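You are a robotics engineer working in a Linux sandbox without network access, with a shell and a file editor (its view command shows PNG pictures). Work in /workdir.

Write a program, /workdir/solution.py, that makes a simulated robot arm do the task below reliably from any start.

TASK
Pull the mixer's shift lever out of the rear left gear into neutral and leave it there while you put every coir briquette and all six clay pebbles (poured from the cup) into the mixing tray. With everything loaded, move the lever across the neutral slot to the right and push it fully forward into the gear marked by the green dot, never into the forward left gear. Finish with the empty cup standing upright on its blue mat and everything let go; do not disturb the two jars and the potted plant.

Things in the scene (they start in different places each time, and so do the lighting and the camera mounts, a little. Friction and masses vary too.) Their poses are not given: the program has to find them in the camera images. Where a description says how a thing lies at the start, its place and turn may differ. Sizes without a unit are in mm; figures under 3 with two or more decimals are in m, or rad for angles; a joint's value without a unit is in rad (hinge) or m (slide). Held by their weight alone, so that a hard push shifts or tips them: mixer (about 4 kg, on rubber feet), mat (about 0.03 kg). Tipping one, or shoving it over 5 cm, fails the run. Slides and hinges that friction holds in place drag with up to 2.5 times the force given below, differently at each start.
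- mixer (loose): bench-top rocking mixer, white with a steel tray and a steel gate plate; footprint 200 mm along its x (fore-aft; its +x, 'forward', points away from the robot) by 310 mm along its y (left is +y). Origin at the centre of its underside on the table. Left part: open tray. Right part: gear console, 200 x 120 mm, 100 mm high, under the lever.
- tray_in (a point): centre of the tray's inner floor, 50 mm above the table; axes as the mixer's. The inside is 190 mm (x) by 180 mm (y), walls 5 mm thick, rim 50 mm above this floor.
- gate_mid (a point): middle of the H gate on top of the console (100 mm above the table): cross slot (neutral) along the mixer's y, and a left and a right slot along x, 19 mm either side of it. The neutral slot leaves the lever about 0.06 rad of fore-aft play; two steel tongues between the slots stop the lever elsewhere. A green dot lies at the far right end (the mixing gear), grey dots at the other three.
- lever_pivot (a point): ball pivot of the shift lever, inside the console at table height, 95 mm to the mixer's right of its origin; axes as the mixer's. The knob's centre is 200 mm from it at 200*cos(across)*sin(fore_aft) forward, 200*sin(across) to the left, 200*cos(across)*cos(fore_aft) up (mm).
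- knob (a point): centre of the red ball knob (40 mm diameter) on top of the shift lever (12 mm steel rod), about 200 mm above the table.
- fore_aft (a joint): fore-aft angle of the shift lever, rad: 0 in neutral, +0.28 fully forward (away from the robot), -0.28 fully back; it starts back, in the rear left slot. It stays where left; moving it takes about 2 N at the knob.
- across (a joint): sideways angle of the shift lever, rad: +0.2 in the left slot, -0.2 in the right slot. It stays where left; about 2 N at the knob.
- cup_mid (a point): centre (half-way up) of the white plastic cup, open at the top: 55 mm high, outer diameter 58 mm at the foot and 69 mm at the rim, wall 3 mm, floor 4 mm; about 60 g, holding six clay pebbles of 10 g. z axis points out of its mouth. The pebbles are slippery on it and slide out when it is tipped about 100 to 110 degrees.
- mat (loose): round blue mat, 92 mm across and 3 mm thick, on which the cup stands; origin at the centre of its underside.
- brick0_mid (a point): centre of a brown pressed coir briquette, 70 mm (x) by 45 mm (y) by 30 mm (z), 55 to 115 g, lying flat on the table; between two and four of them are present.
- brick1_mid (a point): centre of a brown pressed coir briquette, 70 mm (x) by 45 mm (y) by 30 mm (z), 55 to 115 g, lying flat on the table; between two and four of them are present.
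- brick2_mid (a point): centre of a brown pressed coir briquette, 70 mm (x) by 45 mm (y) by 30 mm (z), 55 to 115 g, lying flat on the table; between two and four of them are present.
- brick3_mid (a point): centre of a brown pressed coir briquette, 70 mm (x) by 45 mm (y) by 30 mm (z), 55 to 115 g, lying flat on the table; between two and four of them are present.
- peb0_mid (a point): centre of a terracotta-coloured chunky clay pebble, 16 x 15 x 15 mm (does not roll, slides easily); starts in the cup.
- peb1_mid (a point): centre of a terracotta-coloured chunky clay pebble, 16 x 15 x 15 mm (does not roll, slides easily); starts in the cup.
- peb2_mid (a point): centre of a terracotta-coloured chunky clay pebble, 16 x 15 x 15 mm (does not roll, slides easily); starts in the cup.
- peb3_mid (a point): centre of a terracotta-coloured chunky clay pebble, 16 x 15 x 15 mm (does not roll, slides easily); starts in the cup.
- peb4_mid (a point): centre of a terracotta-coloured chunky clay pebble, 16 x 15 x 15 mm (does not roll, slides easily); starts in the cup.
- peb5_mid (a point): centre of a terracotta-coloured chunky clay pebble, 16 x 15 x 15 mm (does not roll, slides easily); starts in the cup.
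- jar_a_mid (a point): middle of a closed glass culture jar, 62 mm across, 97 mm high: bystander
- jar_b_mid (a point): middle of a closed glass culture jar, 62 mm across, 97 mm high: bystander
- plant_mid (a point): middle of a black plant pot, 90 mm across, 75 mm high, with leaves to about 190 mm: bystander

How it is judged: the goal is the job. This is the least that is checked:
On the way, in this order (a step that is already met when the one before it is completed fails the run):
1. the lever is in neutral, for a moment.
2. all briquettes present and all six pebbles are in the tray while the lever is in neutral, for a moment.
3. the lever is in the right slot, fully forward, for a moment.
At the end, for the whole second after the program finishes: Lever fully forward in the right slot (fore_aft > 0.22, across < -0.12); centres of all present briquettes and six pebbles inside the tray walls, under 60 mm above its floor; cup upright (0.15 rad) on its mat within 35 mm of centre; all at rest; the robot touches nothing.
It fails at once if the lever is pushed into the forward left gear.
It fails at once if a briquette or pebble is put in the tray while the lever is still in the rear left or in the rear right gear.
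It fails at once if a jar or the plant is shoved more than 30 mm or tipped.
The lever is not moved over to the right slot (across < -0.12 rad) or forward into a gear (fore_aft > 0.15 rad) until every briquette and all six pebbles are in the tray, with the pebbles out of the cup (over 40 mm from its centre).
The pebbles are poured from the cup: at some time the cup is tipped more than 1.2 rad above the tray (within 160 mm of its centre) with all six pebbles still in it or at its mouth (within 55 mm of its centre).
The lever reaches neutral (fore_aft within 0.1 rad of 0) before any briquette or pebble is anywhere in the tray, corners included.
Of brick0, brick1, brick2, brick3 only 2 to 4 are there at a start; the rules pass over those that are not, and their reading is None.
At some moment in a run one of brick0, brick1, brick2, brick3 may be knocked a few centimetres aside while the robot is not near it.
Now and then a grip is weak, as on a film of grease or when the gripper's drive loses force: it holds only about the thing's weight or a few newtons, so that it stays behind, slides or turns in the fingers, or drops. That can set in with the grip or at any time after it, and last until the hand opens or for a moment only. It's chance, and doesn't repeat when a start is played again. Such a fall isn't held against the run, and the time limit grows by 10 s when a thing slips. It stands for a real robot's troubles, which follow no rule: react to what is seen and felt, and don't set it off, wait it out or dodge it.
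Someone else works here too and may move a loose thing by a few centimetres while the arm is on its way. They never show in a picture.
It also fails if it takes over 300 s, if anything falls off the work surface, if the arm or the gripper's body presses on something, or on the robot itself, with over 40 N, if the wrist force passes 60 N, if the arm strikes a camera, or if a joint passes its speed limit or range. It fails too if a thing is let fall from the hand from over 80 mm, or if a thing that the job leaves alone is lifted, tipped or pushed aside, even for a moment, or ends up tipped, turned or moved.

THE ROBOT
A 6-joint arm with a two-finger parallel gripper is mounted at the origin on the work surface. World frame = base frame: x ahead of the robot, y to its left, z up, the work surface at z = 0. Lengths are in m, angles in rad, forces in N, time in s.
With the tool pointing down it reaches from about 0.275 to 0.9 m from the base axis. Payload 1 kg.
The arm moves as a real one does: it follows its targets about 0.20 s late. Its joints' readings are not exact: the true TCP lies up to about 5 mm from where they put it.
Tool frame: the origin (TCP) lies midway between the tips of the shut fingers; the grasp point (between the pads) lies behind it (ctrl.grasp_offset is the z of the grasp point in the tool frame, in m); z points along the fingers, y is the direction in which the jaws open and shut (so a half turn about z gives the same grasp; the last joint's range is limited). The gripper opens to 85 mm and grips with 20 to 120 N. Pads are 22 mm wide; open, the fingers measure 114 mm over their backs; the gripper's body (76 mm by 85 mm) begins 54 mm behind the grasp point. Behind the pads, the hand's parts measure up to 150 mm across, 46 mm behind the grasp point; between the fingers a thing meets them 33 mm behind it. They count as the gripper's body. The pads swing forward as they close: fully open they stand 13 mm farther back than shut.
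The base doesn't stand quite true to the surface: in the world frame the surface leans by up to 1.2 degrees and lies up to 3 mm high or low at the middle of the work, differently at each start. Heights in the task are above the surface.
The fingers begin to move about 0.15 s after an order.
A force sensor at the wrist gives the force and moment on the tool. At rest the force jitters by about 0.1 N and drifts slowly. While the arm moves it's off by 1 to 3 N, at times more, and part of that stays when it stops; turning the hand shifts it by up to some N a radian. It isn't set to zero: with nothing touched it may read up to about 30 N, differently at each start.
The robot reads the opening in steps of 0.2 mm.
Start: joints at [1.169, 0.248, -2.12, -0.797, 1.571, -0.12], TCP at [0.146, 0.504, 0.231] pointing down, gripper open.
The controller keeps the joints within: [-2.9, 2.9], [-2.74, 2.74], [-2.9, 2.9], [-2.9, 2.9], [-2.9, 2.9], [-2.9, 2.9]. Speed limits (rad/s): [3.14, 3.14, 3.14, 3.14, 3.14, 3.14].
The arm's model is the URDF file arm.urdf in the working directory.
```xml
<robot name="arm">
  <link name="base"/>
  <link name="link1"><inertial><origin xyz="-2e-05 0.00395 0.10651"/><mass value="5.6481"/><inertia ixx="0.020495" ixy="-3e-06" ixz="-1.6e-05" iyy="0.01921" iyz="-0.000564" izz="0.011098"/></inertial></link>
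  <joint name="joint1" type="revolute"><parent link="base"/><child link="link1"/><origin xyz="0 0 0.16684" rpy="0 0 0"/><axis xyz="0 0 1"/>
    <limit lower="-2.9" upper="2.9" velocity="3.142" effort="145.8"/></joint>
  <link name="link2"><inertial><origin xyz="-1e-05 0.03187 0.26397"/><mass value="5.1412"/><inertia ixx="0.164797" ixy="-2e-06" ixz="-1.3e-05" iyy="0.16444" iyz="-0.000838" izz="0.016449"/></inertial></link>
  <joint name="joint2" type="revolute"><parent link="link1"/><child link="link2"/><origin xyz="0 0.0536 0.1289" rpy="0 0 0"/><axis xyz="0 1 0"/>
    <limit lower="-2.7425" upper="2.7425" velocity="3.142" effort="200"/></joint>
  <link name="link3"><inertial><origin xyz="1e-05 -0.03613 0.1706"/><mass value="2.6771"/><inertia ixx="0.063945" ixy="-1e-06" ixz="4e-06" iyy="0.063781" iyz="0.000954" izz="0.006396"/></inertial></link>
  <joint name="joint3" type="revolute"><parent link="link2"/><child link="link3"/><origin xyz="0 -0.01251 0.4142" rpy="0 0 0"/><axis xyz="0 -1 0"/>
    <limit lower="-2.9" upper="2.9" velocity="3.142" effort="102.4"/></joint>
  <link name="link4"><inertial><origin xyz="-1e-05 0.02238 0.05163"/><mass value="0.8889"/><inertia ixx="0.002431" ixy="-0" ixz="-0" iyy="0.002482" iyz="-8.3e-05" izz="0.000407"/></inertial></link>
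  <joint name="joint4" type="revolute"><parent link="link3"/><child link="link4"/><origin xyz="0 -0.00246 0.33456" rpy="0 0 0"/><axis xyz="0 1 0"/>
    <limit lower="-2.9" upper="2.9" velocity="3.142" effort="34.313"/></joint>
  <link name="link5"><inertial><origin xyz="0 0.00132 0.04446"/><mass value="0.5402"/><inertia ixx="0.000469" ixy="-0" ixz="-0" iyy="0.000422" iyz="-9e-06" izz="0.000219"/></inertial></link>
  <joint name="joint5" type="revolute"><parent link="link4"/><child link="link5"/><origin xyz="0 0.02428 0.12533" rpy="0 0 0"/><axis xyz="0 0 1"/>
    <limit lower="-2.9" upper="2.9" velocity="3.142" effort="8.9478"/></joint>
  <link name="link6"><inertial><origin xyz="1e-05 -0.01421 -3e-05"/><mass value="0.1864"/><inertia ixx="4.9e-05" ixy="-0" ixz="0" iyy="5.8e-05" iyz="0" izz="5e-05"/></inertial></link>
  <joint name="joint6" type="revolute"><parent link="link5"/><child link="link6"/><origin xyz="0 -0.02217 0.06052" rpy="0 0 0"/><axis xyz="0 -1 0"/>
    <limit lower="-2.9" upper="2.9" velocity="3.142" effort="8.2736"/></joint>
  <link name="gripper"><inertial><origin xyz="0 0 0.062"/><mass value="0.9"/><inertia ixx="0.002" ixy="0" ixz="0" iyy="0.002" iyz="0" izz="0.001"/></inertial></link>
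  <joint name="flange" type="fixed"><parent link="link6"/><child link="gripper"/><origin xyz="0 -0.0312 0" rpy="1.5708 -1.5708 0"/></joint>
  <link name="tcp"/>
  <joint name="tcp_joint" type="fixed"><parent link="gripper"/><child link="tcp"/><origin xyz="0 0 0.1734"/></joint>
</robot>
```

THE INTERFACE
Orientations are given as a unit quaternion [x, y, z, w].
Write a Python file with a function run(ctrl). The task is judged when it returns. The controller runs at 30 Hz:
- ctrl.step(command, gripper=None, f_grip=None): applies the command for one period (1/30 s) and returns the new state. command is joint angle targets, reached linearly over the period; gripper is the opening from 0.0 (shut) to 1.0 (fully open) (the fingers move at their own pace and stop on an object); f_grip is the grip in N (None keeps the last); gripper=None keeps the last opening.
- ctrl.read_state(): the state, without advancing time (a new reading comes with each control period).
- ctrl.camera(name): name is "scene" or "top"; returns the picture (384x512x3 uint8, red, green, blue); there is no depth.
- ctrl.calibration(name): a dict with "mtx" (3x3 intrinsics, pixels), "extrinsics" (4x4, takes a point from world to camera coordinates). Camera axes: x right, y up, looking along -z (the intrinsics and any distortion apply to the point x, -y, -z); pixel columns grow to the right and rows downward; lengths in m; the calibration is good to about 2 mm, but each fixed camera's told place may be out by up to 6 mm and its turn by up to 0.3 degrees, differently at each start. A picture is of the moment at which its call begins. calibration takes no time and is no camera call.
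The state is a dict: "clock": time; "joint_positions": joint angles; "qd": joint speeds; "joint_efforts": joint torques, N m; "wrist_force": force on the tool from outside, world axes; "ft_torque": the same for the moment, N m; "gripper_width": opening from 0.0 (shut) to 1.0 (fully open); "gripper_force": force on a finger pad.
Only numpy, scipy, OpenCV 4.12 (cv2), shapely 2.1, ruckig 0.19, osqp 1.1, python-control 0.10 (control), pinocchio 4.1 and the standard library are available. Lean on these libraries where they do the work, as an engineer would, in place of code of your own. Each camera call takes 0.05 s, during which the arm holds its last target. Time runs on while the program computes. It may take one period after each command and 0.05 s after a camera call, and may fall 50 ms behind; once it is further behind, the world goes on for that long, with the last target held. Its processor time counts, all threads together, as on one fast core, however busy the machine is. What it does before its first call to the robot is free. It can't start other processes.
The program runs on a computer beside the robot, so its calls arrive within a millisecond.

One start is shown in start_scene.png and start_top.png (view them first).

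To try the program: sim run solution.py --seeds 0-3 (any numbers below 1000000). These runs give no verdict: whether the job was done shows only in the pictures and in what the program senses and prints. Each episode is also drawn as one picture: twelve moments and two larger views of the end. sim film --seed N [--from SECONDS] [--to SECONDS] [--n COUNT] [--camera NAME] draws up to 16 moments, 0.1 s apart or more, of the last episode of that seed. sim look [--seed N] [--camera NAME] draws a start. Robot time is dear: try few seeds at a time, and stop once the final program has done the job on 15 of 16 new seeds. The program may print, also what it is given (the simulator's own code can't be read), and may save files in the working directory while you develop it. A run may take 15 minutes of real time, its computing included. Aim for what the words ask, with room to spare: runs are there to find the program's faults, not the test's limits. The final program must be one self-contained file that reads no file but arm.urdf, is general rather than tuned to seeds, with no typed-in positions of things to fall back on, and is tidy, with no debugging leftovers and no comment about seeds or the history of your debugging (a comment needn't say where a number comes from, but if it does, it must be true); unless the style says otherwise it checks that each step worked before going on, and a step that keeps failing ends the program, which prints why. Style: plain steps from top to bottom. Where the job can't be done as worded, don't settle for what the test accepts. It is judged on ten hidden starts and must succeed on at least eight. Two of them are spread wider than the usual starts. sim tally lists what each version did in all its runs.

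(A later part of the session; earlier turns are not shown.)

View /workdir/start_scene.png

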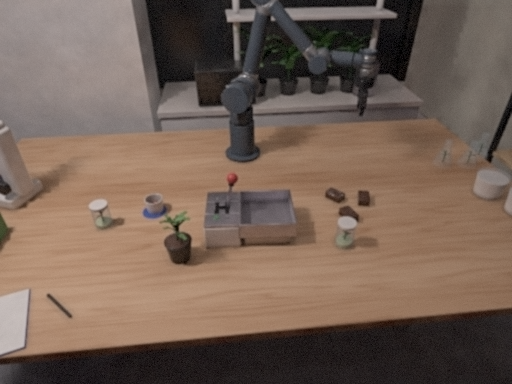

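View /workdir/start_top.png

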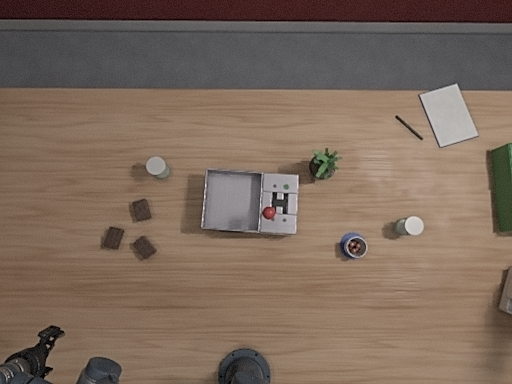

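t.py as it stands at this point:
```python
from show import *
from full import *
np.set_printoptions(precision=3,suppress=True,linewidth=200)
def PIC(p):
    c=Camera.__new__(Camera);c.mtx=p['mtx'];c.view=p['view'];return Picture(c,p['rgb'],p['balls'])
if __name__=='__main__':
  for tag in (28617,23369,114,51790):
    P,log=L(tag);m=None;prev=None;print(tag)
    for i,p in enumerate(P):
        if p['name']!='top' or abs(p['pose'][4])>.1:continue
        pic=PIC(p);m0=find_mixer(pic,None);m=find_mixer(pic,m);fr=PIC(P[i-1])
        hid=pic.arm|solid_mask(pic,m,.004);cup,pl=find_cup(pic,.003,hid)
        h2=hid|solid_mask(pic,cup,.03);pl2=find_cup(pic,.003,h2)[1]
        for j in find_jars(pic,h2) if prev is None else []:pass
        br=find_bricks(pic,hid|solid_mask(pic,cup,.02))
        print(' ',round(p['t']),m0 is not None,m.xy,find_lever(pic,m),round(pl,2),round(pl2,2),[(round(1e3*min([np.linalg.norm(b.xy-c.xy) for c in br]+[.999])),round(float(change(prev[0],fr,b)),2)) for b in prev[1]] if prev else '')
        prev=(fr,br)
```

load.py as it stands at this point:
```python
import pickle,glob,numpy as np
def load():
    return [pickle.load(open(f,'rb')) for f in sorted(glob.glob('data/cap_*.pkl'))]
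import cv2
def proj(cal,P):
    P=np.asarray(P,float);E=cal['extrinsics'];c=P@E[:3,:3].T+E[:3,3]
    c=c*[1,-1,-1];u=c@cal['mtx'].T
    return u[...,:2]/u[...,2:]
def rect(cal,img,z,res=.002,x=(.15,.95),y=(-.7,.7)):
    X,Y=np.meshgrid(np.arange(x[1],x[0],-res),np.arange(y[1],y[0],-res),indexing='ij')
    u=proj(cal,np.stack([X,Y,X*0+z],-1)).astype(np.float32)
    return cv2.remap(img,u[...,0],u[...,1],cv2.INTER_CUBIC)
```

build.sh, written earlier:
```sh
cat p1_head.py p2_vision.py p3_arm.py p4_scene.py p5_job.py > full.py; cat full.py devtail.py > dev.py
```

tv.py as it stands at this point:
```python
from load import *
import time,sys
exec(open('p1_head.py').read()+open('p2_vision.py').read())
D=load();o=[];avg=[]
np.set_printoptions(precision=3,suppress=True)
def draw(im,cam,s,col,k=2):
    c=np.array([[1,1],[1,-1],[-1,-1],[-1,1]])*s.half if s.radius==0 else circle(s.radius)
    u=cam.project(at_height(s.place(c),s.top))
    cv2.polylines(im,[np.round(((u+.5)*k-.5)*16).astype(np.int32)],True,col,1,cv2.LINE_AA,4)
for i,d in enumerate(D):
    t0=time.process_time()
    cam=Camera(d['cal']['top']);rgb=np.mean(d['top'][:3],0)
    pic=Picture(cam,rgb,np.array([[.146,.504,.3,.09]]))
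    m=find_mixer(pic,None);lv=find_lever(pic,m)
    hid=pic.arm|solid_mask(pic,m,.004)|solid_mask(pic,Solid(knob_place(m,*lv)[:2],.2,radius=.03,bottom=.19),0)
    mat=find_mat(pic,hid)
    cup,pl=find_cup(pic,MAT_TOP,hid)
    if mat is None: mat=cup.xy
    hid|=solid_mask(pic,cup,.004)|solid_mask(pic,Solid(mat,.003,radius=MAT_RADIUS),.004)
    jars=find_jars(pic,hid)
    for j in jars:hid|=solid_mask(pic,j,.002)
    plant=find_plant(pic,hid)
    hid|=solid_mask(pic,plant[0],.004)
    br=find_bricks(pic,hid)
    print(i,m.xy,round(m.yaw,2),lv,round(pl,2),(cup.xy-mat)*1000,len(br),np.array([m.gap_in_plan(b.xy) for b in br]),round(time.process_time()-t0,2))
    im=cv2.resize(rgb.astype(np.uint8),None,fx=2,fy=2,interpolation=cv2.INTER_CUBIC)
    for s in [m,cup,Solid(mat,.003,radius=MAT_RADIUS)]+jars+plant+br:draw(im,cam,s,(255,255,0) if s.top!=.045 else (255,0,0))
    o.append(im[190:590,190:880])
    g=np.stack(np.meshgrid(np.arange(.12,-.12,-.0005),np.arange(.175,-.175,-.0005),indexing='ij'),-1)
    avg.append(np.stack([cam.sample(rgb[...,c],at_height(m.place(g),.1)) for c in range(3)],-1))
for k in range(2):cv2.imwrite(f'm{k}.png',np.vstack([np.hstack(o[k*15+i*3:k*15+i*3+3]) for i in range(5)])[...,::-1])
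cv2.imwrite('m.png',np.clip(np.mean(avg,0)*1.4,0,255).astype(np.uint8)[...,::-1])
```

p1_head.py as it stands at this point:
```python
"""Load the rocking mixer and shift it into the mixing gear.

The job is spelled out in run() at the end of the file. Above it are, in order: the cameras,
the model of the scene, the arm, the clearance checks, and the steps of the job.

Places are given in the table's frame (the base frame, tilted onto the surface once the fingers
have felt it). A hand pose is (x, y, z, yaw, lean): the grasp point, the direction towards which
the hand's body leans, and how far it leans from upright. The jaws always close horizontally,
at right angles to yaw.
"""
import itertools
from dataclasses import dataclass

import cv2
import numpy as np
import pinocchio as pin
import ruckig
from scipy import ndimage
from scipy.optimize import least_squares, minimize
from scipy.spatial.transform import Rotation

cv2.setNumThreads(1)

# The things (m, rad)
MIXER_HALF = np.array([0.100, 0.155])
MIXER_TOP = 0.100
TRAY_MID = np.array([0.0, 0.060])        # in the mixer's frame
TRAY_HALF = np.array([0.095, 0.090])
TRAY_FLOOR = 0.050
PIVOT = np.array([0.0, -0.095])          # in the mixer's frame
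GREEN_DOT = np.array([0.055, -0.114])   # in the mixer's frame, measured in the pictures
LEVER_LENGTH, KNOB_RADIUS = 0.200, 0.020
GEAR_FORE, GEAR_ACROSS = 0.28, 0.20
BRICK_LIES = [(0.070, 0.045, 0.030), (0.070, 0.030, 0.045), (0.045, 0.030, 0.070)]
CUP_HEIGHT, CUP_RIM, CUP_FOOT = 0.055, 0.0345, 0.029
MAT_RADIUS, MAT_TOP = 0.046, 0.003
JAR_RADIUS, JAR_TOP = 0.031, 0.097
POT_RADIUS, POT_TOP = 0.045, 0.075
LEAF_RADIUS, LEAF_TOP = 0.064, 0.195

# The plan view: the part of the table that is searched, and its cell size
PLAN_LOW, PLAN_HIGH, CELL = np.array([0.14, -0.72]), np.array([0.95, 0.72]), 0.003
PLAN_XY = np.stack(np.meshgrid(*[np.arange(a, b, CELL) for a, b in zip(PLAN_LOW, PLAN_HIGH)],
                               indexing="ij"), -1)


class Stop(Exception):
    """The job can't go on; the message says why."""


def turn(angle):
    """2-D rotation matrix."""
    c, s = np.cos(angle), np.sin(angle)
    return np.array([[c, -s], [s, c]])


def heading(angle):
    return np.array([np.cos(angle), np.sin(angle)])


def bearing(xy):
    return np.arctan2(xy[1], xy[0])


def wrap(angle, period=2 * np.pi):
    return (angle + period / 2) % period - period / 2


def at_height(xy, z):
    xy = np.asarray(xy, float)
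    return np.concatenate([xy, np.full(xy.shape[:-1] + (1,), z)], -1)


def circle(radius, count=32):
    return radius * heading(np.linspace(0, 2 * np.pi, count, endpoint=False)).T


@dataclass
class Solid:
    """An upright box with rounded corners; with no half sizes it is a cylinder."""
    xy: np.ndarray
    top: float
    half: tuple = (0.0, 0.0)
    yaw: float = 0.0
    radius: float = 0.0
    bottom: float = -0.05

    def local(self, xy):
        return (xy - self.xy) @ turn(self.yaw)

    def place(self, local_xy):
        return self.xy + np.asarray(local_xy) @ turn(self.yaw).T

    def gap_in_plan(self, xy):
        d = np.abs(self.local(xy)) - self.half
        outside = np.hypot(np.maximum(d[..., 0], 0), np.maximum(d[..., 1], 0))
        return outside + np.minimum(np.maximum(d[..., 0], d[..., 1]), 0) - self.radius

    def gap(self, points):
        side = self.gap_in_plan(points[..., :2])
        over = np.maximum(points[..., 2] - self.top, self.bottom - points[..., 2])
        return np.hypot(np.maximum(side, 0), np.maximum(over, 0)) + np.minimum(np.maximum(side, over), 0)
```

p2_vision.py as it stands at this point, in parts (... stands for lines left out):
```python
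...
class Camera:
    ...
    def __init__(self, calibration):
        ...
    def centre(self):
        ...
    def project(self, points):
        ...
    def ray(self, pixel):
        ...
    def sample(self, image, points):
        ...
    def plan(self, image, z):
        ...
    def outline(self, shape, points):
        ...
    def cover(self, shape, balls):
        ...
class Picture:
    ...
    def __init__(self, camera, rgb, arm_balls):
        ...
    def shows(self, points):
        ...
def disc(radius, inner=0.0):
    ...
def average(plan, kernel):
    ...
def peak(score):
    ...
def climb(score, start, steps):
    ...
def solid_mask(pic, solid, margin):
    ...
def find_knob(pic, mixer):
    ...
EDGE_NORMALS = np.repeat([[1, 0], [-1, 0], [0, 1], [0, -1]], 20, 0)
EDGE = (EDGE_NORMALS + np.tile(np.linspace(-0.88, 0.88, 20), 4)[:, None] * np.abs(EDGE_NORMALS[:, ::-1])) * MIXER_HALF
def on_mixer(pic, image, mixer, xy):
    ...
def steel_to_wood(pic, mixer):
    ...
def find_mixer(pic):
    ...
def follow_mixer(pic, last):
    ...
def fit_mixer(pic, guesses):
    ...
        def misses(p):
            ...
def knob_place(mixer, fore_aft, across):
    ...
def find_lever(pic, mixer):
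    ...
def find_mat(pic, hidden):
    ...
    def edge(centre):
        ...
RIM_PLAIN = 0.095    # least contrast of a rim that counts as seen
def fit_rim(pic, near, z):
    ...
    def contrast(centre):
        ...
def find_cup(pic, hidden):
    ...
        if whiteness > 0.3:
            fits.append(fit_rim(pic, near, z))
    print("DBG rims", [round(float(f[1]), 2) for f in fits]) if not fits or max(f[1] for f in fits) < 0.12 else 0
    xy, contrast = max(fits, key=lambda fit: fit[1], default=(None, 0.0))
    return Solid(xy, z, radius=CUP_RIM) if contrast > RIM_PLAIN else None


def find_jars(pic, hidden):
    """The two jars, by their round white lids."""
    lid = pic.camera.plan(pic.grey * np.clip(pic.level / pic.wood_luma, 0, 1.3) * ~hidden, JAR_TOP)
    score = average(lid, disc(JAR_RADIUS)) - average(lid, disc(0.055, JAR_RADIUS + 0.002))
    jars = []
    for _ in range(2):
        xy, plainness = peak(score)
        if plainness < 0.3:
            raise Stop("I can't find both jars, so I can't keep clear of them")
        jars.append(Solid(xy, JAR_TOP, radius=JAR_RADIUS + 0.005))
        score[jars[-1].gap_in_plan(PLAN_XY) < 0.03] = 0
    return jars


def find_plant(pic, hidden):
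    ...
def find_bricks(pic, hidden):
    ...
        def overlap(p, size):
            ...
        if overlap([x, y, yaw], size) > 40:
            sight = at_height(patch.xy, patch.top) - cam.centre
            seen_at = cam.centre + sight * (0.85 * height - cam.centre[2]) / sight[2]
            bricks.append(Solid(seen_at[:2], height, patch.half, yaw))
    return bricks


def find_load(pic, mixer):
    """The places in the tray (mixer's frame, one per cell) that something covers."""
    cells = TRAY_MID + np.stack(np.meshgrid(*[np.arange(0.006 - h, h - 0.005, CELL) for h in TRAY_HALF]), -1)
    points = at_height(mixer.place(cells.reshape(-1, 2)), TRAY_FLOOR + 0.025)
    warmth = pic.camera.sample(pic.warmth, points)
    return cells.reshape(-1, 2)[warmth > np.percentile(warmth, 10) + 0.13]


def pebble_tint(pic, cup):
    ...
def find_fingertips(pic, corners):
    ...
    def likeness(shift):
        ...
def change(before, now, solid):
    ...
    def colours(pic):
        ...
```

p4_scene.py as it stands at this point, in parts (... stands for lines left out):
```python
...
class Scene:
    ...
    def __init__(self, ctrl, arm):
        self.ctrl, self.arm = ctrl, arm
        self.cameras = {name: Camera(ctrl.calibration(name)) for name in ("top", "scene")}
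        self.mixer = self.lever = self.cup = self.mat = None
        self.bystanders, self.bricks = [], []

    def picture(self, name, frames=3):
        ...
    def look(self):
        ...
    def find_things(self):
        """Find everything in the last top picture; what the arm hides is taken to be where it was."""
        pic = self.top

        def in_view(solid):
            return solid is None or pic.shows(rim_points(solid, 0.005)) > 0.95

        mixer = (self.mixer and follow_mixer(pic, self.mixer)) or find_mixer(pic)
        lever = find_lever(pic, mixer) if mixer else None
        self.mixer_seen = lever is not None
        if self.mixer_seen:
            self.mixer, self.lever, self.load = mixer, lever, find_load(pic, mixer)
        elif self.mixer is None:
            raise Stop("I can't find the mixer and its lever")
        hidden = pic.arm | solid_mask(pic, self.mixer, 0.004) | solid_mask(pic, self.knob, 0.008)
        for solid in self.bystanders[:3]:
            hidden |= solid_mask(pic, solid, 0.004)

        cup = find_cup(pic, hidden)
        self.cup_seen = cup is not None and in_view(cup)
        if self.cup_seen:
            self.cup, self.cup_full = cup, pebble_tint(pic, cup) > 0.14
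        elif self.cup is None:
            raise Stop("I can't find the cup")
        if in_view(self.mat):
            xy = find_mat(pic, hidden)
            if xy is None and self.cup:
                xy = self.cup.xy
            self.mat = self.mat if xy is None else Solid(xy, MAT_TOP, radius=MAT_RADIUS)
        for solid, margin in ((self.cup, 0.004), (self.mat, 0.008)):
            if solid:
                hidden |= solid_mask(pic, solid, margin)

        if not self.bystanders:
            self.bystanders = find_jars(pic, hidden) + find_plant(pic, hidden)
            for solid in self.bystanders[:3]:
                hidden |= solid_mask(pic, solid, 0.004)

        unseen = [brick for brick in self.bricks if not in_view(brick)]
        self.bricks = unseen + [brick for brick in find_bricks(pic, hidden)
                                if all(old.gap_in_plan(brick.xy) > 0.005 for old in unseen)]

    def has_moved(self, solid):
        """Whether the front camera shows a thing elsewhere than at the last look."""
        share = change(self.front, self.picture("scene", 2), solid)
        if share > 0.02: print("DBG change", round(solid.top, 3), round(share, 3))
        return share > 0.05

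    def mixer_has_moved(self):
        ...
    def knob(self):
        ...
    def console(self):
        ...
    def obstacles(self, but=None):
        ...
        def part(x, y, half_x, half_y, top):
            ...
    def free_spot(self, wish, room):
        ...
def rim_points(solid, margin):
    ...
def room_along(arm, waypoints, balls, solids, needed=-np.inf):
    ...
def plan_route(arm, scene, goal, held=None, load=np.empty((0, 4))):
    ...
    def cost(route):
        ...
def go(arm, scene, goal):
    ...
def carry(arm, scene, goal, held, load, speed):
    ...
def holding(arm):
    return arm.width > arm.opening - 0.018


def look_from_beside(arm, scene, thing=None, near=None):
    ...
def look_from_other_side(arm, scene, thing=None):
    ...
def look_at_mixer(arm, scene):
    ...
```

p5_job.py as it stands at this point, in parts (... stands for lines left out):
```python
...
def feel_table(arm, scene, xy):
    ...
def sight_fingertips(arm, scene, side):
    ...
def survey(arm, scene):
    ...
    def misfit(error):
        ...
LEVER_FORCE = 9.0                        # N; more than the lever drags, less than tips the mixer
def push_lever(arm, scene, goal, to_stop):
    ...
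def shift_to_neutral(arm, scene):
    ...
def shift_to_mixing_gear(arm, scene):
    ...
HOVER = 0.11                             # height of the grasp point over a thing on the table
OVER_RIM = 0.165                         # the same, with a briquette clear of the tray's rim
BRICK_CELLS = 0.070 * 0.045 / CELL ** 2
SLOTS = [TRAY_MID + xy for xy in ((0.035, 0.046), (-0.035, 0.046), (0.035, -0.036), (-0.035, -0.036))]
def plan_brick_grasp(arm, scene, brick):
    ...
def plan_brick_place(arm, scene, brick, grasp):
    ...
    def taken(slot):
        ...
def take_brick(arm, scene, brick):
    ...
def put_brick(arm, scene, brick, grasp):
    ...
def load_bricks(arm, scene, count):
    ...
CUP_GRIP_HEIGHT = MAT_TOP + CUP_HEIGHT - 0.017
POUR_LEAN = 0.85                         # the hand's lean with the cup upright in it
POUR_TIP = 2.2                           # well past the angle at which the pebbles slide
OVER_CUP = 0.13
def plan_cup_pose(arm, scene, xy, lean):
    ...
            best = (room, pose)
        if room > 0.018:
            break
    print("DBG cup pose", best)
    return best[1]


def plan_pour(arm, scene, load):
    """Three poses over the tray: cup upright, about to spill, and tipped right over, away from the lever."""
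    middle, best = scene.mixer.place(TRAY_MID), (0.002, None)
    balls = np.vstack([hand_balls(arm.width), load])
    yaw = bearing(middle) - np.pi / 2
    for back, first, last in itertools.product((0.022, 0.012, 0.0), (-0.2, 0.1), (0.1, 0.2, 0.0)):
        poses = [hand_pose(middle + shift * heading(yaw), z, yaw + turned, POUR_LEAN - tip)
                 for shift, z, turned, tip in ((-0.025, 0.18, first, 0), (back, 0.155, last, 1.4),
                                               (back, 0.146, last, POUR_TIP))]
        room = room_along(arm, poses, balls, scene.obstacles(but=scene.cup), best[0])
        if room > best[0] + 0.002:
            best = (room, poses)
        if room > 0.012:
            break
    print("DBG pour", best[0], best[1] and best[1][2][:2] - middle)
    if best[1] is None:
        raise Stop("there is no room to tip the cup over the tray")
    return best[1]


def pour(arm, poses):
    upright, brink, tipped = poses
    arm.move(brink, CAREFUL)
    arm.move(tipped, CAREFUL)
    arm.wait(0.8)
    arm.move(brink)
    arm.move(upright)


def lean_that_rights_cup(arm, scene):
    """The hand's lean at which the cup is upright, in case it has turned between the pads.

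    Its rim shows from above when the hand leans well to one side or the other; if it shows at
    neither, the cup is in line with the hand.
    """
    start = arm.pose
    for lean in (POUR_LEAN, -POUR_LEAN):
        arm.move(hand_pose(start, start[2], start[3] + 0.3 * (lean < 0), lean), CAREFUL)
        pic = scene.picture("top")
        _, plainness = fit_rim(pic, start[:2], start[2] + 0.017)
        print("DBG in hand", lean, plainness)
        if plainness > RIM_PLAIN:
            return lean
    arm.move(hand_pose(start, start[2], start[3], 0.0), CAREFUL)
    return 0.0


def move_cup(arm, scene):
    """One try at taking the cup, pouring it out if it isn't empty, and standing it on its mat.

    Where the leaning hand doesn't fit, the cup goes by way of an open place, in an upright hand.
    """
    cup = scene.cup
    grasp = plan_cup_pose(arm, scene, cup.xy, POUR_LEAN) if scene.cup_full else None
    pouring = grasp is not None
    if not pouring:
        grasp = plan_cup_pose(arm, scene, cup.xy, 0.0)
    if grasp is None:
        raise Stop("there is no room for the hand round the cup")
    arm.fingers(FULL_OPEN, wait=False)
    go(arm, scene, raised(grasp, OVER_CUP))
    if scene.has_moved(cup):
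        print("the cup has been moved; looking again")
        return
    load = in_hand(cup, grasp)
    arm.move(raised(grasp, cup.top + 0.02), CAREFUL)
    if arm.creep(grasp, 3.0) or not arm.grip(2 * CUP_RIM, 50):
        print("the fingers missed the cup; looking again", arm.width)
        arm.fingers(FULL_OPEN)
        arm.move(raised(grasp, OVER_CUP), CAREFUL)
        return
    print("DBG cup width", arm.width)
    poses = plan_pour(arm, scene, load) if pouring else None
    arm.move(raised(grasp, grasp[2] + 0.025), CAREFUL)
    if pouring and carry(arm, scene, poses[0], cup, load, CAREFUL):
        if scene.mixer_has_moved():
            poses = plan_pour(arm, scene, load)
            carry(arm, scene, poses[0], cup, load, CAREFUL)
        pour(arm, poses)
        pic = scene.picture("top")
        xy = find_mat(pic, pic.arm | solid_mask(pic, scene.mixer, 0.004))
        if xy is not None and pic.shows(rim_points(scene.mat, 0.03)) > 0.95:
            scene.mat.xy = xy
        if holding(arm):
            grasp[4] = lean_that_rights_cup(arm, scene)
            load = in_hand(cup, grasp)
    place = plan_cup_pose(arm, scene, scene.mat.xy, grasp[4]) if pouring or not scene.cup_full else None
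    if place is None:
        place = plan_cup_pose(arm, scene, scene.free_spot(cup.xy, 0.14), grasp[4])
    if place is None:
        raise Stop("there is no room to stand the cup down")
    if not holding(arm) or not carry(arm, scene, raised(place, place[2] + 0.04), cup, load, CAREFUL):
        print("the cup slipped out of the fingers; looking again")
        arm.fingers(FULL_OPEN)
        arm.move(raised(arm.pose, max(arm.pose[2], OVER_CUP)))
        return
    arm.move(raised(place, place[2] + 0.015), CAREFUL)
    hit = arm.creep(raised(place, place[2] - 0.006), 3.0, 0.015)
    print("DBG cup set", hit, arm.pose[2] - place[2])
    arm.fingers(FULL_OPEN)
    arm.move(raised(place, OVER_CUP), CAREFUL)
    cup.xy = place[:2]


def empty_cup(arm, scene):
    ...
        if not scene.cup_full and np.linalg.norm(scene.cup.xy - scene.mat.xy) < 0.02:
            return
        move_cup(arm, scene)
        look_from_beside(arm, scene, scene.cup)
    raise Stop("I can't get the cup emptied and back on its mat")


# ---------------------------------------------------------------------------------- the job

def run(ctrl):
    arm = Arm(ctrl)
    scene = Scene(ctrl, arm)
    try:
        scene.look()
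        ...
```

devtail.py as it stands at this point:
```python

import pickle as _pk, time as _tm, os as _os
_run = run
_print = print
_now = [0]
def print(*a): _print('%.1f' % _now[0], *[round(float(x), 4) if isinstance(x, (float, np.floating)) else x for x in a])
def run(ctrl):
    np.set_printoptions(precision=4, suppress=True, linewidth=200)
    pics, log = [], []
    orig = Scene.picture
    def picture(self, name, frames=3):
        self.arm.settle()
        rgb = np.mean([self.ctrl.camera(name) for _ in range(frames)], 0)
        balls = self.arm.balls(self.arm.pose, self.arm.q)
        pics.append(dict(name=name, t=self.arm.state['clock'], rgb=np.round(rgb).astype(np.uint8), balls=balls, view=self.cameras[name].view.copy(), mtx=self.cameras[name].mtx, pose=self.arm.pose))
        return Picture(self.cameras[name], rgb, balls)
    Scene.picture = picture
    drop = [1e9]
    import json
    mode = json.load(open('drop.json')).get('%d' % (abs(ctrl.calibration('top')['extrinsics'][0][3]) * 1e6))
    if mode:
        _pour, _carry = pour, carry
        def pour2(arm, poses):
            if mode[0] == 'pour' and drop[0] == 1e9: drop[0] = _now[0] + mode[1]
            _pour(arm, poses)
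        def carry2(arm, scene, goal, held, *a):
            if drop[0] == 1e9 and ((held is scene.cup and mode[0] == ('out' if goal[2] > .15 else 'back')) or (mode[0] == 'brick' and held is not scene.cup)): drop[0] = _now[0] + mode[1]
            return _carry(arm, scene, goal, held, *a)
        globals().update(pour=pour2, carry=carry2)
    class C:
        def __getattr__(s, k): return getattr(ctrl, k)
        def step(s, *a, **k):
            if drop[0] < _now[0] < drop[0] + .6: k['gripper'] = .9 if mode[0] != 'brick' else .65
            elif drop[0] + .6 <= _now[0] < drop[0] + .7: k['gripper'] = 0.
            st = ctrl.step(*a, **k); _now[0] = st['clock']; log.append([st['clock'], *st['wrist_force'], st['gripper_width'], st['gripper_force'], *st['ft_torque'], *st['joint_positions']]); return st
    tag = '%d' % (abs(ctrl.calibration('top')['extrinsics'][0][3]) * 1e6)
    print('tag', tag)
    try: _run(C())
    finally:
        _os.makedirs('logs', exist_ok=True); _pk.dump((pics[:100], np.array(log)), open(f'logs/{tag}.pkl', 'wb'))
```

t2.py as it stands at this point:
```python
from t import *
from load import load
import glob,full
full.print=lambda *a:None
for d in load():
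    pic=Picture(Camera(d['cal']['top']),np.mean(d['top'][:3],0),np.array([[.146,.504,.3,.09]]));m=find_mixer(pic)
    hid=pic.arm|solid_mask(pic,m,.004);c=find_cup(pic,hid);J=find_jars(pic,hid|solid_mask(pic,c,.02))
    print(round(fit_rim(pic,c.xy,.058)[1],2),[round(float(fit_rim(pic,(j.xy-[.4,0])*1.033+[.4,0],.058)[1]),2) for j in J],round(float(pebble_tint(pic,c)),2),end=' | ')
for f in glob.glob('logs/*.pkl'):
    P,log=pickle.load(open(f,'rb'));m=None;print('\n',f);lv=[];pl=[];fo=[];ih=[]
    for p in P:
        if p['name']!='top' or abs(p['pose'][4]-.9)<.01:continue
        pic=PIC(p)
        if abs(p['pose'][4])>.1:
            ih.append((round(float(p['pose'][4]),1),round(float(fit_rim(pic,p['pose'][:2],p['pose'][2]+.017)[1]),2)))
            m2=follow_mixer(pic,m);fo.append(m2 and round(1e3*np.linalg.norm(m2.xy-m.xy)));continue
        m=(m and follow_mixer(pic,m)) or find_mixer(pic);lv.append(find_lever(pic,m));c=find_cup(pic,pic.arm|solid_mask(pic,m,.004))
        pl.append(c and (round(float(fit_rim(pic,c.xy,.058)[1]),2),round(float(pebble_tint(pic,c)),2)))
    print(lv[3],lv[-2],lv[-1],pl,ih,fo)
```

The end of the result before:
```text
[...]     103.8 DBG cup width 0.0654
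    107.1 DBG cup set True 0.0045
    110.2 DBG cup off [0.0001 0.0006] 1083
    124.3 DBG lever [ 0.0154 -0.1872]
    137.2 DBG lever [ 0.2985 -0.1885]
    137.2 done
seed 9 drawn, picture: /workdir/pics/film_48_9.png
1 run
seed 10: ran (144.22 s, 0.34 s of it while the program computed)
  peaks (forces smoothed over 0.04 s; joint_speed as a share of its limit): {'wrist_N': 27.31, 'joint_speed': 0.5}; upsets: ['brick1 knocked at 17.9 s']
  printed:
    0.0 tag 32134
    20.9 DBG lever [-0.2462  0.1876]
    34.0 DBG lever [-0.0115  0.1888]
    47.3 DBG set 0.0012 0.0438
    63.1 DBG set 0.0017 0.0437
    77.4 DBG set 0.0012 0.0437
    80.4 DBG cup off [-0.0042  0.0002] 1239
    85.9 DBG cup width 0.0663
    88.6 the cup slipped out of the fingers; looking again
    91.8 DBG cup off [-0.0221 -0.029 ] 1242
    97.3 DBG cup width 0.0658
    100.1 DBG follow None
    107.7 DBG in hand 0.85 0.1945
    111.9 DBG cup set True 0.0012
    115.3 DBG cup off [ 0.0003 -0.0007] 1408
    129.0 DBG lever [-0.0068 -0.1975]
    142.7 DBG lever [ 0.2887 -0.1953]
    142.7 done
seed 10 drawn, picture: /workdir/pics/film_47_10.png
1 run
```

```bash
cd /workdir; mkdir -p keep; cp logs/1732.pkl keep/a.pkl; cp logs/51790.pkl keep/b.pkl; cp logs/32134.pkl keep/c.pkl; python - <<'E'
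from t import *
rows=[]
for tag in (1732,51790,32134):
    P,log=L(tag);T=[p for p in P if p['name']=='top'];S=[p for p in P if p['name']=='scene'];m=find_mixer(PIC(T[0]));c=at_height(m.place(TRAY_MID),.08)
    rows.append([crop(T[-2],c,45,6),crop(T[-1],c,45,6) if tag!=32134 else crop(T[-1],c+[-.05,.2,0],90,3),crop(S[-1],c,45,6)])
save(rows)
E
```

View /workdir/m.png

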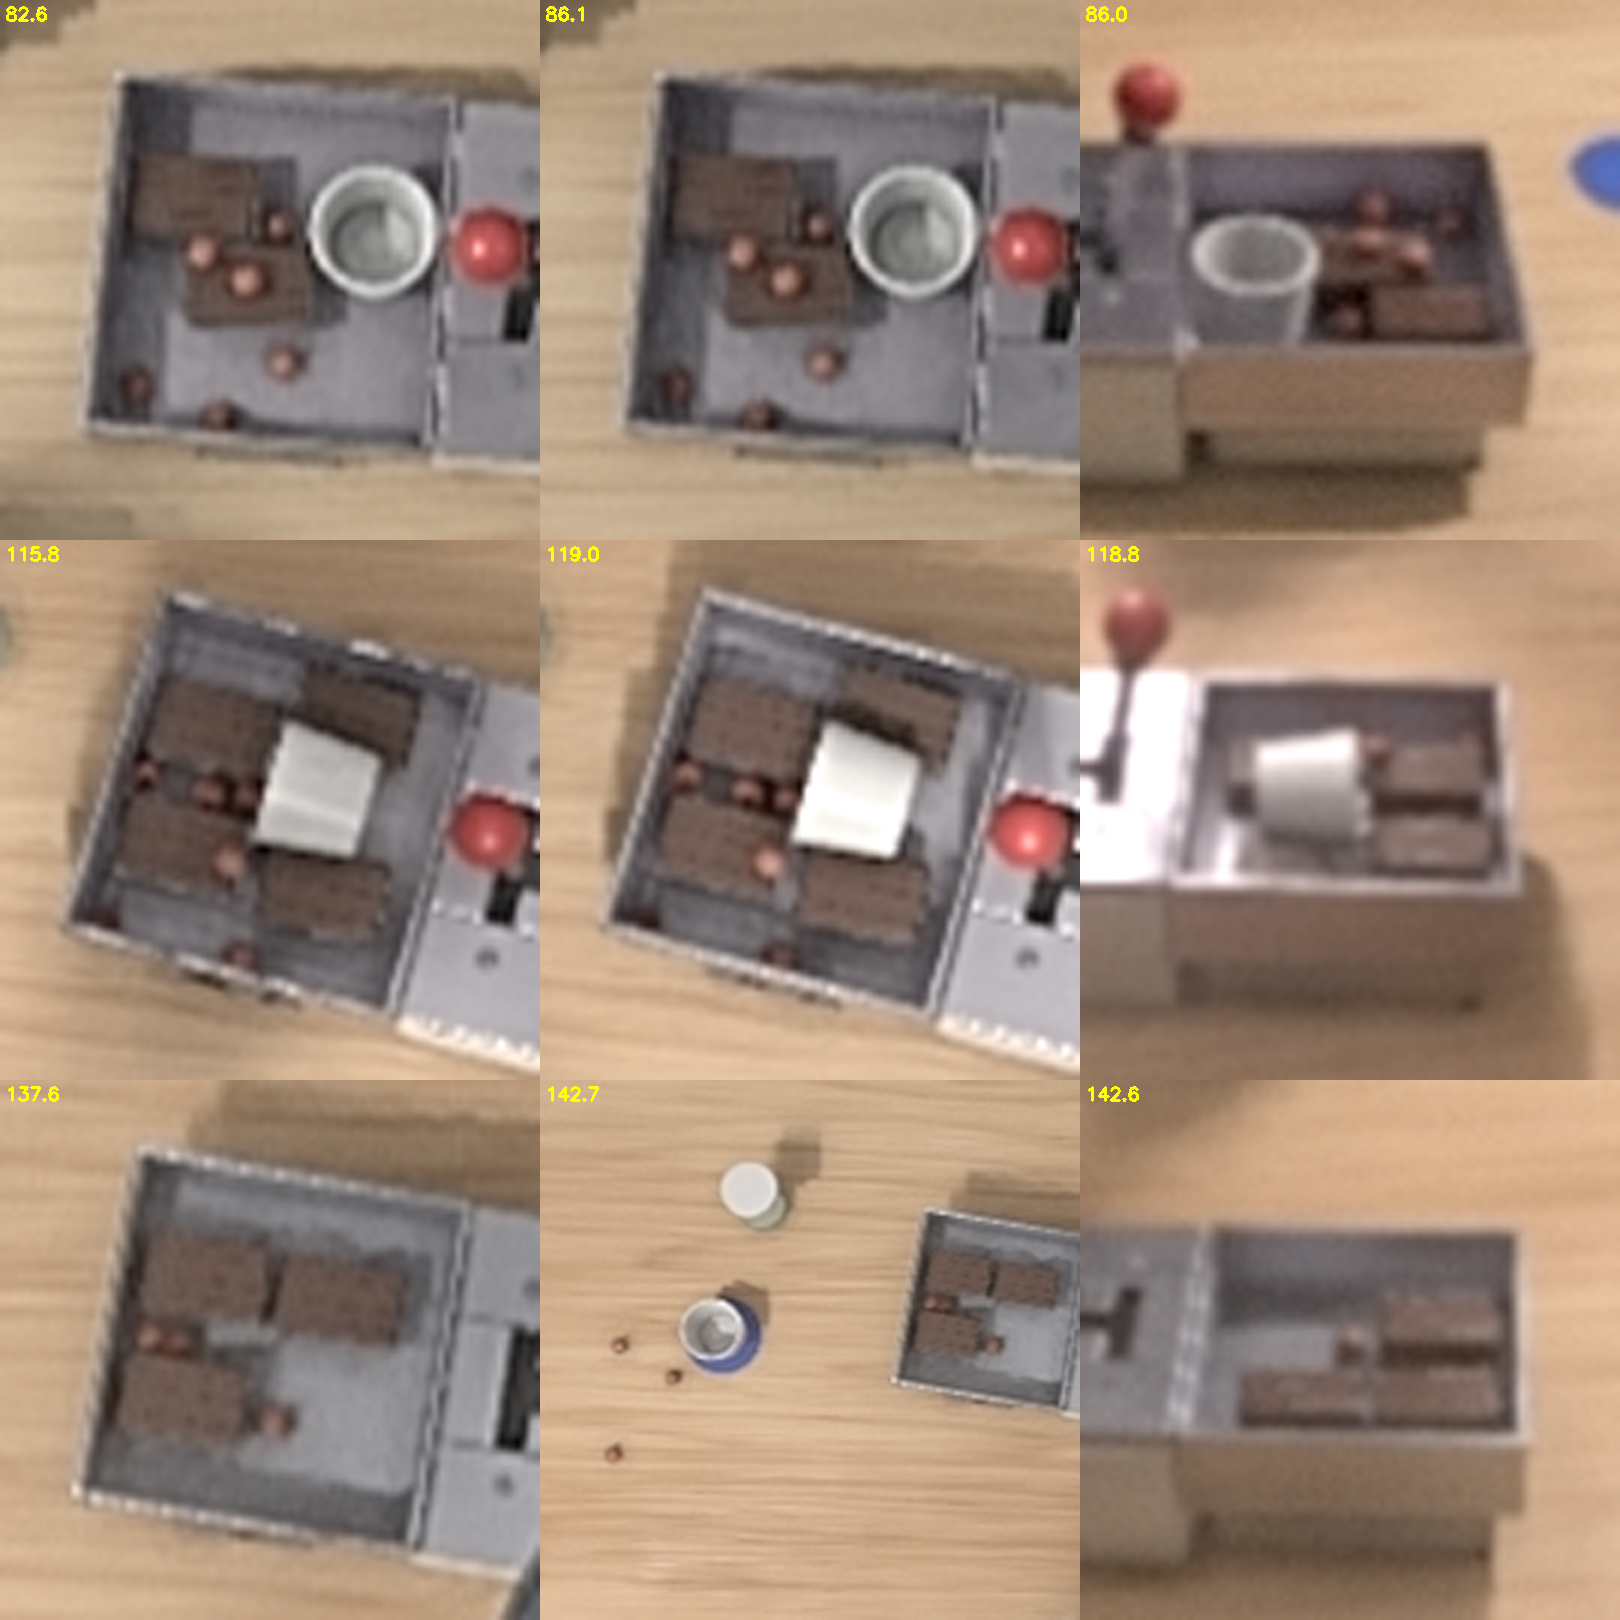

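```bash
cd /workdir; python - <<'E'
s=open('p1_head.py').read()
s=s.replace("CUP_HEIGHT, CUP_RIM","PEBBLE = 0.016\nCUP_HEIGHT, CUP_RIM")
open('p1_head.py','w').write(s)

s=open('p2_vision.py').read()
s=s.replace("def find_jars(",'''def fit_lying_cup(pic, near, z):
    """A cup on its side with its middle at height z: (x, y, direction of its mouth), and its contrast."""
    ends = ((CUP_HEIGHT / 2, CUP_RIM), (-CUP_HEIGHT / 2, CUP_FOOT))
    shape = np.vstack([np.insert(circle(radius, 16), 0, along, axis=1) for along, radius in ends])
    shine = pic.white * pic.luma

    def contrast(p):
        points = np.column_stack([p[:2] + shape[:, :2] @ turn(p[2]).T, z + shape[:, 2]])
        outline = shapely.MultiPoint(pic.camera.project(points)).convex_hull.exterior
        edge = shapely.get_coordinates(shapely.line_interpolate_point(outline, np.arange(48) / 48, normalized=True))
        outward = (edge - edge.mean(0)) / np.linalg.norm(edge - edge.mean(0), axis=1, keepdims=True)

        def step(image, reach):
            inside, outside = (ndimage.map_coordinates(image, (edge + d * outward).T[::-1], order=1)
                               for d in (-reach, reach))
            return np.clip((inside - outside) / pic.wood_luma, -0.3, 0.3)

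        return np.mean(np.abs(step(pic.luma, 0.8)) + step(shine, 2.5)) / 2

    return max((climb(contrast, np.array([*near, mouth]), np.array([0.004, 0.004, 0.2]))
                for mouth in np.arange(8) * np.pi / 4), key=lambda fit: fit[1])


def find_fallen_cup(pic, mixer, hidden):
    """A cup lying on the table, or lying or standing in the tray; None if there is none.

    Returns the cup and the direction of its mouth (None if it stands).
    """
    tray = Solid(mixer.place(TRAY_MID), 0, TRAY_HALF - 0.025, mixer.yaw).gap_in_plan(PLAN_XY) < 0
    table = np.linalg.norm(PLAN_XY, axis=-1) < 0.85
    finds = []
    for base, region, mask in ((0.0, table, hidden), (TRAY_FLOOR, tray, pic.arm)):
        shine = pic.camera.plan(pic.white * pic.luma / pic.wood_luma * ~mask, base + CUP_RIM)
        near, amount = peak((average(shine, disc(0.03)) - 0.5 * average(shine, disc(0.055, 0.045))) * region)
        if amount < 0.3:
            continue
        xy, contrast = fit_rim(pic, near, base + CUP_HEIGHT)
        print("DBG fallen", base, amount, contrast)
        if contrast > 1.4 * RIM_PLAIN:
            return Solid(xy, base + CUP_HEIGHT, radius=CUP_RIM, bottom=base), None
        (x, y, mouth), contrast = fit_lying_cup(pic, near, base + CUP_RIM)
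        print("DBG lying", x, y, mouth, contrast)
        if contrast > 0.15:
            finds.append((contrast, Solid(np.array([x, y]), base + 2 * CUP_RIM, radius=CUP_RIM, bottom=base), mouth))
    return max(finds, key=lambda find: find[0])[1:] if finds else None


def find_jars(''')
s=s.replace("def find_load(",'''def find_pebbles(pic, hidden):
    """Spilt pebbles: small dark spots on the table that are redder than the wood."""
    tint = pic.camera.plan(pic.tint / pic.level, PEBBLE / 2)
    shade = pic.camera.plan(np.log(pic.luma + 10), PEBBLE / 2)
    spot, surround = disc(PEBBLE / 2), disc(0.03, 0.022)
    bare = average(pic.camera.plan(hidden, PEBBLE / 2), disc(0.01)) < 0.05
    dark = average(shade, spot) < average(shade, surround) - 0.05
    score = average(tint, spot) * (bare & dark & (np.linalg.norm(PLAN_XY, axis=-1) < 0.85))
    pebbles = []
    for _ in range(6):
        xy, amount = peak(score)
        if amount > 0.03: print("DBG pebble", xy, amount)
        if amount < 0.045:
            break
        pebbles.append(Solid(xy, PEBBLE, (PEBBLE / 2, PEBBLE / 2)))
        score[np.linalg.norm(PLAN_XY - xy, axis=-1) < PEBBLE] = 0
    return pebbles


def find_load(''')
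open('p2_vision.py','w').write(s)
s=open('p1_head.py').read().replace("import ruckig\n","import ruckig\nimport shapely\n");open('p1_head.py','w').write(s)

s=open('p4_scene.py').read()
s=s.replace("self.bystanders, self.bricks = [], []","self.bystanders, self.bricks, self.pebbles = [], [], []")
a=s.index("        unseen = [brick");b=s.index("    def has_moved")
s=s[:a]+'''        def updated(known, found):
            unseen = [old for old in known if not in_view(old)]
            return unseen + [new for new in found if all(old.gap_in_plan(new.xy) > 0.005 for old in unseen)]

        self.bricks = updated(self.bricks, find_bricks(pic, hidden))
        for brick in self.bricks:
            hidden |= solid_mask(pic, brick, 0.006)
        self.pebbles = updated(self.pebbles, find_pebbles(pic, hidden))

'''+s[b:]
s=s.replace("        cup = find_cup(pic, hidden)\n","        self.off_table = hidden.copy()\n\n        cup = find_cup(pic, hidden)\n").replace("0.004)\n\n        self.off_table","0.004)\n        self.off_table")
s=s.replace("return arm.width > arm.opening - 0.018","return arm.width > 0.65 * arm.opening")
open('p4_scene.py','w').write(s)

s=open('p5_job.py').read()
a=s.index("def move_cup(");b=s.index("# ---------------------------------------------------------------------------------- the job")
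s=s[:a]+'''def take_cup(arm, scene, grasp, unsure=0.0):
    """Grip the cup and lift it a little; it may lie up to `unsure` higher than thought. True if in hand."""
    above = raised(grasp, scene.cup.top + unsure + 0.07)
    arm.fingers(FULL_OPEN, wait=False)
    go(arm, scene, above)
    if scene.has_moved(scene.cup):
        print("the cup has been moved")
        return False
    arm.move(raised(grasp, scene.cup.top + unsure + 0.02), CAREFUL)
    arm.creep(grasp, 3.0)
    print("DBG cup depth", arm.pose[2] - grasp[2])
    if arm.pose[2] > grasp[2] + unsure + 0.005 or not arm.grip(CUP_RIM + CUP_FOOT, 50):
        print("the fingers missed the cup", arm.width)
        arm.fingers(FULL_OPEN)
        arm.move(above, CAREFUL)
        return False
    arm.move(raised(arm.pose, arm.pose[2] + 0.025), CAREFUL)
    return True


def cup_load(lean):
    """Balls that outline the cup, in the axes of a hand that holds it upright with this lean."""
    return in_hand(Solid(np.zeros(2), MAT_TOP + CUP_HEIGHT, radius=CUP_RIM), hand_pose((0, 0), CUP_GRIP_HEIGHT, 0, lean))


def carry_cup(arm, scene, goal, lean):
    """True if the cup is still in hand at the goal; if it isn't, the hand opens and rises."""
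    if holding(arm) and carry(arm, scene, goal, scene.cup, cup_load(lean), CAREFUL):
        return True
    print("the cup slipped out of the fingers")
    arm.move(raised(arm.pose, arm.pose[2] + 0.07))
    arm.fingers(FULL_OPEN)
    return False


def stand_cup(arm, scene, lean, on_mat=True):
    """Stand the cup on its mat; or in the open, if so told or if the hand doesn't fit there."""
    place = plan_cup_pose(arm, scene, scene.mat.xy, lean) if on_mat else None
    if place is None:
        place = plan_cup_pose(arm, scene, scene.free_spot(scene.mat.xy, 0.14), lean)
    if place is None:
        raise Stop("there is no room to stand the cup down")
    if carry_cup(arm, scene, raised(place, place[2] + 0.04), lean):
        arm.creep(raised(place, place[2] - 0.012), 3.0, 0.02)
        print("DBG cup set", arm.pose[2] - place[2])
        arm.fingers(FULL_OPEN)
        arm.move(raised(place, OVER_CUP), CAREFUL)
        scene.cup = Solid(place[:2], MAT_TOP + CUP_HEIGHT, radius=CUP_RIM)


def shift_cup(arm, scene, on_mat):
    """Move the cup, in an upright hand, onto its mat or into the open."""
    grasp = plan_cup_pose(arm, scene, scene.cup.xy, 0.0)
    if grasp is None:
        raise Stop("there is no room for the hand round the cup")
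    if take_cup(arm, scene, grasp):
        stand_cup(arm, scene, 0.0, on_mat)


def pour_cup(arm, scene, grasp):
    """Take the cup, tip it over the tray and stand it down again; True if it was tipped."""
    if not take_cup(arm, scene, grasp):
        return False
    for _ in range(2):
        upright, brink, tipped = plan_pour(arm, scene)
        if not carry_cup(arm, scene, upright, POUR_LEAN):
            return False
        if not scene.mixer_has_moved():
            break
    arm.move(brink, CAREFUL)
    arm.move(tipped, CAREFUL)
    arm.wait(0.8)
    arm.move(brink)
    arm.move(upright)
    scene.look_at_mat()
    stand_cup(arm, scene, lean_that_rights_cup(arm, scene) if holding(arm) else POUR_LEAN)
    return True


def rescue_cup(arm, scene):
    """Pick up a cup that has fallen over or into the tray, and stand it down."""
    find = find_fallen_cup(scene.top, scene.mixer, scene.off_table)
    if find is None:
        raise Stop("I can't find the cup")
    cup, mouth = find
    scene.cup = cup
    print("picking up the fallen cup")
    if mouth is None:
        grasps = [(hand_pose(cup.xy, cup.top - 0.017, bearing(cup.xy) + turned), 0.0)
                  for turned in np.arange(-1.6, 1.6, 0.2)]
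    else:
        yaw = wrist_yaw(cup.xy, mouth, np.pi)
        side = np.sign(np.cos(yaw - mouth))
        grasps = [(hand_pose(cup.xy + 0.01 * heading(mouth), cup.bottom + 0.029, yaw, side * lean), side * (lean - 1.5))
                  for lean in (0.7, 0.55, 0.4)]

    def room(option):
        path = [option[0], raised(option[0], cup.top + 0.1)]
        return min(0.012, room_along(arm, path, hand_balls(FULL_OPEN), scene.obstacles(but=cup)))

    grasp, lean = max(grasps, key=room)
    print("DBG rescue", grasp, room((grasp,)))
    if room((grasp, lean)) < -0.002:
        raise Stop("there is no room for the hand round the fallen cup")
    if take_cup(arm, scene, grasp, unsure=0.03 if cup.bottom > 0 else 0.005):
        arm.move(raised(grasp, cup.top + 0.08), CAREFUL)
        stand_cup(arm, scene, lean)


def rescue_pebble(arm, scene, to_cup):
    """Pick up a spilt pebble and put it back in the cup or, if that has been poured, in the tray."""
    pebble = scene.pebbles[0]
    print("picking up a spilt pebble")
    solids, opening = scene.obstacles() + scene.pebbles[1:], 0.04

    def room(pose):
        return min(0.012, room_along(arm, [pose, raised(pose, HOVER)], hand_balls(opening), solids))

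    grasp = max((hand_pose(pebble.xy, GRASP_OFFSET + 0.003, bearing(pebble.xy) + turned, lean)
                 for lean in (0, 0.4, -0.4) for turned in np.arange(-1.6, 1.6, 0.4)), key=room)
    arm.fingers(opening, wait=False)
    go(arm, scene, raised(grasp, HOVER))
    arm.move(raised(grasp, grasp[2] + 0.022), CAREFUL)
    arm.creep(grasp)
    gripped = arm.grip(PEBBLE, 20)
    arm.move(raised(grasp, HOVER), CAREFUL)
    scene.pebbles = scene.pebbles[1:]
    xy, z = (scene.cup.xy, scene.cup.top + 0.006) if to_cup else (scene.mixer.place(TRAY_MID), 0.104)
    place = hand_pose(xy, z, wrist_yaw(xy, grasp[3], np.pi))
    if gripped and carry(arm, scene, raised(place, z + 0.05), pebble, in_hand(pebble, grasp), FAST):
        arm.move(raised(place, z + 0.02), CAREFUL)
        arm.creep(place)
        arm.fingers(PEBBLE + 0.012)
        arm.move(raised(place, z + 0.06))


def empty_cup(arm, scene):
    """Until the cup stands empty on its mat and no pebble lies about, do what the last look calls for."""
    poured = False
    for _ in range(14):
        if not scene.cup_seen:
            look_from_other_side(arm, scene, scene.cup)
        print("DBG cup off", scene.cup.xy - scene.mat.xy, len(scene.load))
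        if not scene.cup_seen:
            rescue_cup(arm, scene)
        elif scene.pebbles:
            rescue_pebble(arm, scene, to_cup=not poured)
        elif scene.cup_full:
            grasp = plan_cup_pose(arm, scene, scene.cup.xy, POUR_LEAN)
            if grasp is None:
                shift_cup(arm, scene, on_mat=False)
            else:
                poured |= pour_cup(arm, scene, grasp)
        elif np.linalg.norm(scene.cup.xy - scene.mat.xy) > 0.02:
            shift_cup(arm, scene, on_mat=True)
        else:
            return
        look_from_beside(arm, scene, scene.cup)
        if scene.dropped:
            look_from_other_side(arm, scene, scene.cup)
    raise Stop("I can't get the cup emptied and back on its mat")


'''+s[b:]
s=s.replace("""    print("the cup slipped out of the fingers")
""","""    print("the cup slipped out of the fingers")
    scene.dropped = True
""").replace("""        if scene.dropped:
            look_from_other_side(arm, scene, scene.cup)
""","""        if scene.dropped:
            scene.dropped = False
            look_from_other_side(arm, scene, scene.cup)
""")
a=s.index("def pour(arm");b=s.index("def lean_that")
s=s[:a]+s[b:]
s=s.replace("def plan_pour(arm, scene, load)","def plan_pour(arm, scene)").replace("hand_balls(arm.width), load])","hand_balls(arm.opening), cup_load(POUR_LEAN)])")
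open('p5_job.py','w').write(s)
s=open('p4_scene.py').read()
s=s.replace("    def has_moved(",'''    def look_at_mat(self):
        """A quick look from above that brings the mat's place up to date, if the arm doesn't hide it."""
        pic = self.picture("top", 2)
        xy = find_mat(pic, pic.arm | solid_mask(pic, self.mixer, 0.004))
        if xy is not None and pic.shows(rim_points(self.mat, 0.03)) > 0.95:
            self.mat.xy = xy

    def has_moved(''').replace("self.pebbles = [], [], []\n","self.pebbles = [], [], []\n        self.dropped = False\n")
open('p4_scene.py','w').write(s)

s=open('devtail.py').read()
s=s.replace("_pour, _carry = pour, carry","_pour, _carry = plan_pour, carry")
a=s.index("        def pour2");b=s.index("        def carry2")
s=s[:a]+s[b:]
s=s.replace("            return _carry(arm, scene, goal, held, *a)","""            r = _carry(arm, scene, goal, held, *a)
            if drop[0] == 1e9 and held is scene.cup and mode[0] == 'pour': drop[0] = _now[0] + .5 + mode[1]
            return r""").replace("pour=pour2, ","").replace("pics[:100]","pics[-100:]")
open('devtail.py','w').write(s)
E
sh build.sh; cat > t2.py <<'E'
from t import *
from load import load
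import glob,full,time
out=[]
full.print=lambda *a:out.append([np.round(x,3) if not isinstance(x,str) else x for x in a]) if a[0] in('DBG pebble','DBG fallen','DBG lying') else None
for f in sorted(glob.glob('logs/*.pkl')):
    P,log=pickle.load(open(f,'rb'));sc=Scene.__new__(Scene);sc.mixer=sc.cup=sc.mat=None;sc.bystanders=[];sc.bricks=[];sc.pebbles=[];print(f)
    T=[p for p in P if p['name']=='top' and (p['t']<1 or (abs(p['pose'][2]-.17)<1e-6 and abs(p['pose'][1])>.2))]
    T[0]['view']=T[1]['view']
    for p in T:
        sc.top=PIC(p);sc.find_things()
        if not sc.cup_seen and sc.top.shows(rim_points(sc.cup,.005))>.95:
            t=time.time();r=find_fallen_cup(sc.top,sc.mixer,sc.off_table);out.append((r and (r[0].xy,r[1]),time.time()-t))
        if out:print('  ',round(p['t']),len(sc.bricks),*out)
        out.clear()
E
python t2.py
```

```text
logs/114.pkl
logs/13526.pkl
   139 0 ['DBG fallen', np.float64(0.0), np.float32(0.815), np.float64(0.207)] ((array([ 0.392, -0.401]), None), 0.1177372932434082)
logs/14266.pkl
   113 0 ['DBG fallen', np.float64(0.0), np.float32(0.651), np.float64(0.133)] ['DBG lying', np.float64(0.35), np.float64(-0.394), np.float64(6.043), np.float64(0.234)] ['DBG fallen', np.float64(0.05), np.float32(0.529), np.float64(0.036)] ['DBG lying', np.float64(0.466), np.float64(0.013), np.float64(0.4), np.float64(0.138)] ((array([ 0.35 , -0.394]), np.float64(6.043029539574897)), 0.985724925994873)
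logs/1732.pkl
   83 1 ['DBG fallen', np.float64(0.05), np.float32(0.635), np.float64(0.22)] ((array([0.606, 0.03 ]), None), 0.08739876747131348)
   86 0 ['DBG fallen', np.float64(0.05), np.float32(0.607), np.float64(0.221)] ((array([0.606, 0.03 ]), None), 0.14830231666564941)
logs/22955.pkl
logs/23369.pkl
logs/24495.pkl
logs/28617.pkl
   50 1 ['DBG pebble', array([0.482, 0.474]), np.float32(0.066)] ['DBG pebble', array([0.497, 0.465]), np.float32(0.061)] ['DBG pebble', array([0.467, 0.465]), np.float32(0.03)]
logs/32134.pkl
   92 1 ['DBG pebble', array([0.5  , 0.351]), np.float32(0.047)] ['DBG pebble', array([0.536, 0.417]), np.float32(0.046)]
   115 1 ['DBG pebble', array([0.5  , 0.351]), np.float32(0.046)] ['DBG pebble', array([0.536, 0.417]), np.float32(0.045)]
   129 0 ['DBG pebble', array([0.41 , 0.414]), np.float32(0.054)] ['DBG pebble', array([0.536, 0.417]), np.float32(0.046)] ['DBG pebble', array([0.5  , 0.351]), np.float32(0.043)]
   143 0 ['DBG pebble', array([0.41 , 0.414]), np.float32(0.054)] ['DBG pebble', array([0.539, 0.417]), np.float32(0.046)] ['DBG pebble', array([0.5  , 0.351]), np.float32(0.042)]
logs/37457.pkl
logs/51790.pkl
   116 1 ['DBG fallen', np.float64(0.05), np.float32(0.838), np.float64(0.056)] ['DBG lying', np.float64(0.605), np.float64(0.047), np.float64(1.423), np.float64(0.3)] ((array([0.605, 0.047]), np.float64(1.4229548566984862)), 0.5593571662902832)
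   119 0 ['DBG fallen', np.float64(0.05), np.float32(1.148), np.float64(0.064)] ['DBG lying', np.float64(0.604), np.float64(0.048), np.float64(1.344), np.float64(0.3)] ((array([0.604, 0.048]), np.float64(1.3444846847610616)), 0.4736151695251465)
logs/59692.pkl
   109 0 ['DBG fallen', np.float64(0.0), np.float32(0.687), np.float64(0.213)] ((array([ 0.407, -0.331]), None), 0.09082508087158203)
```

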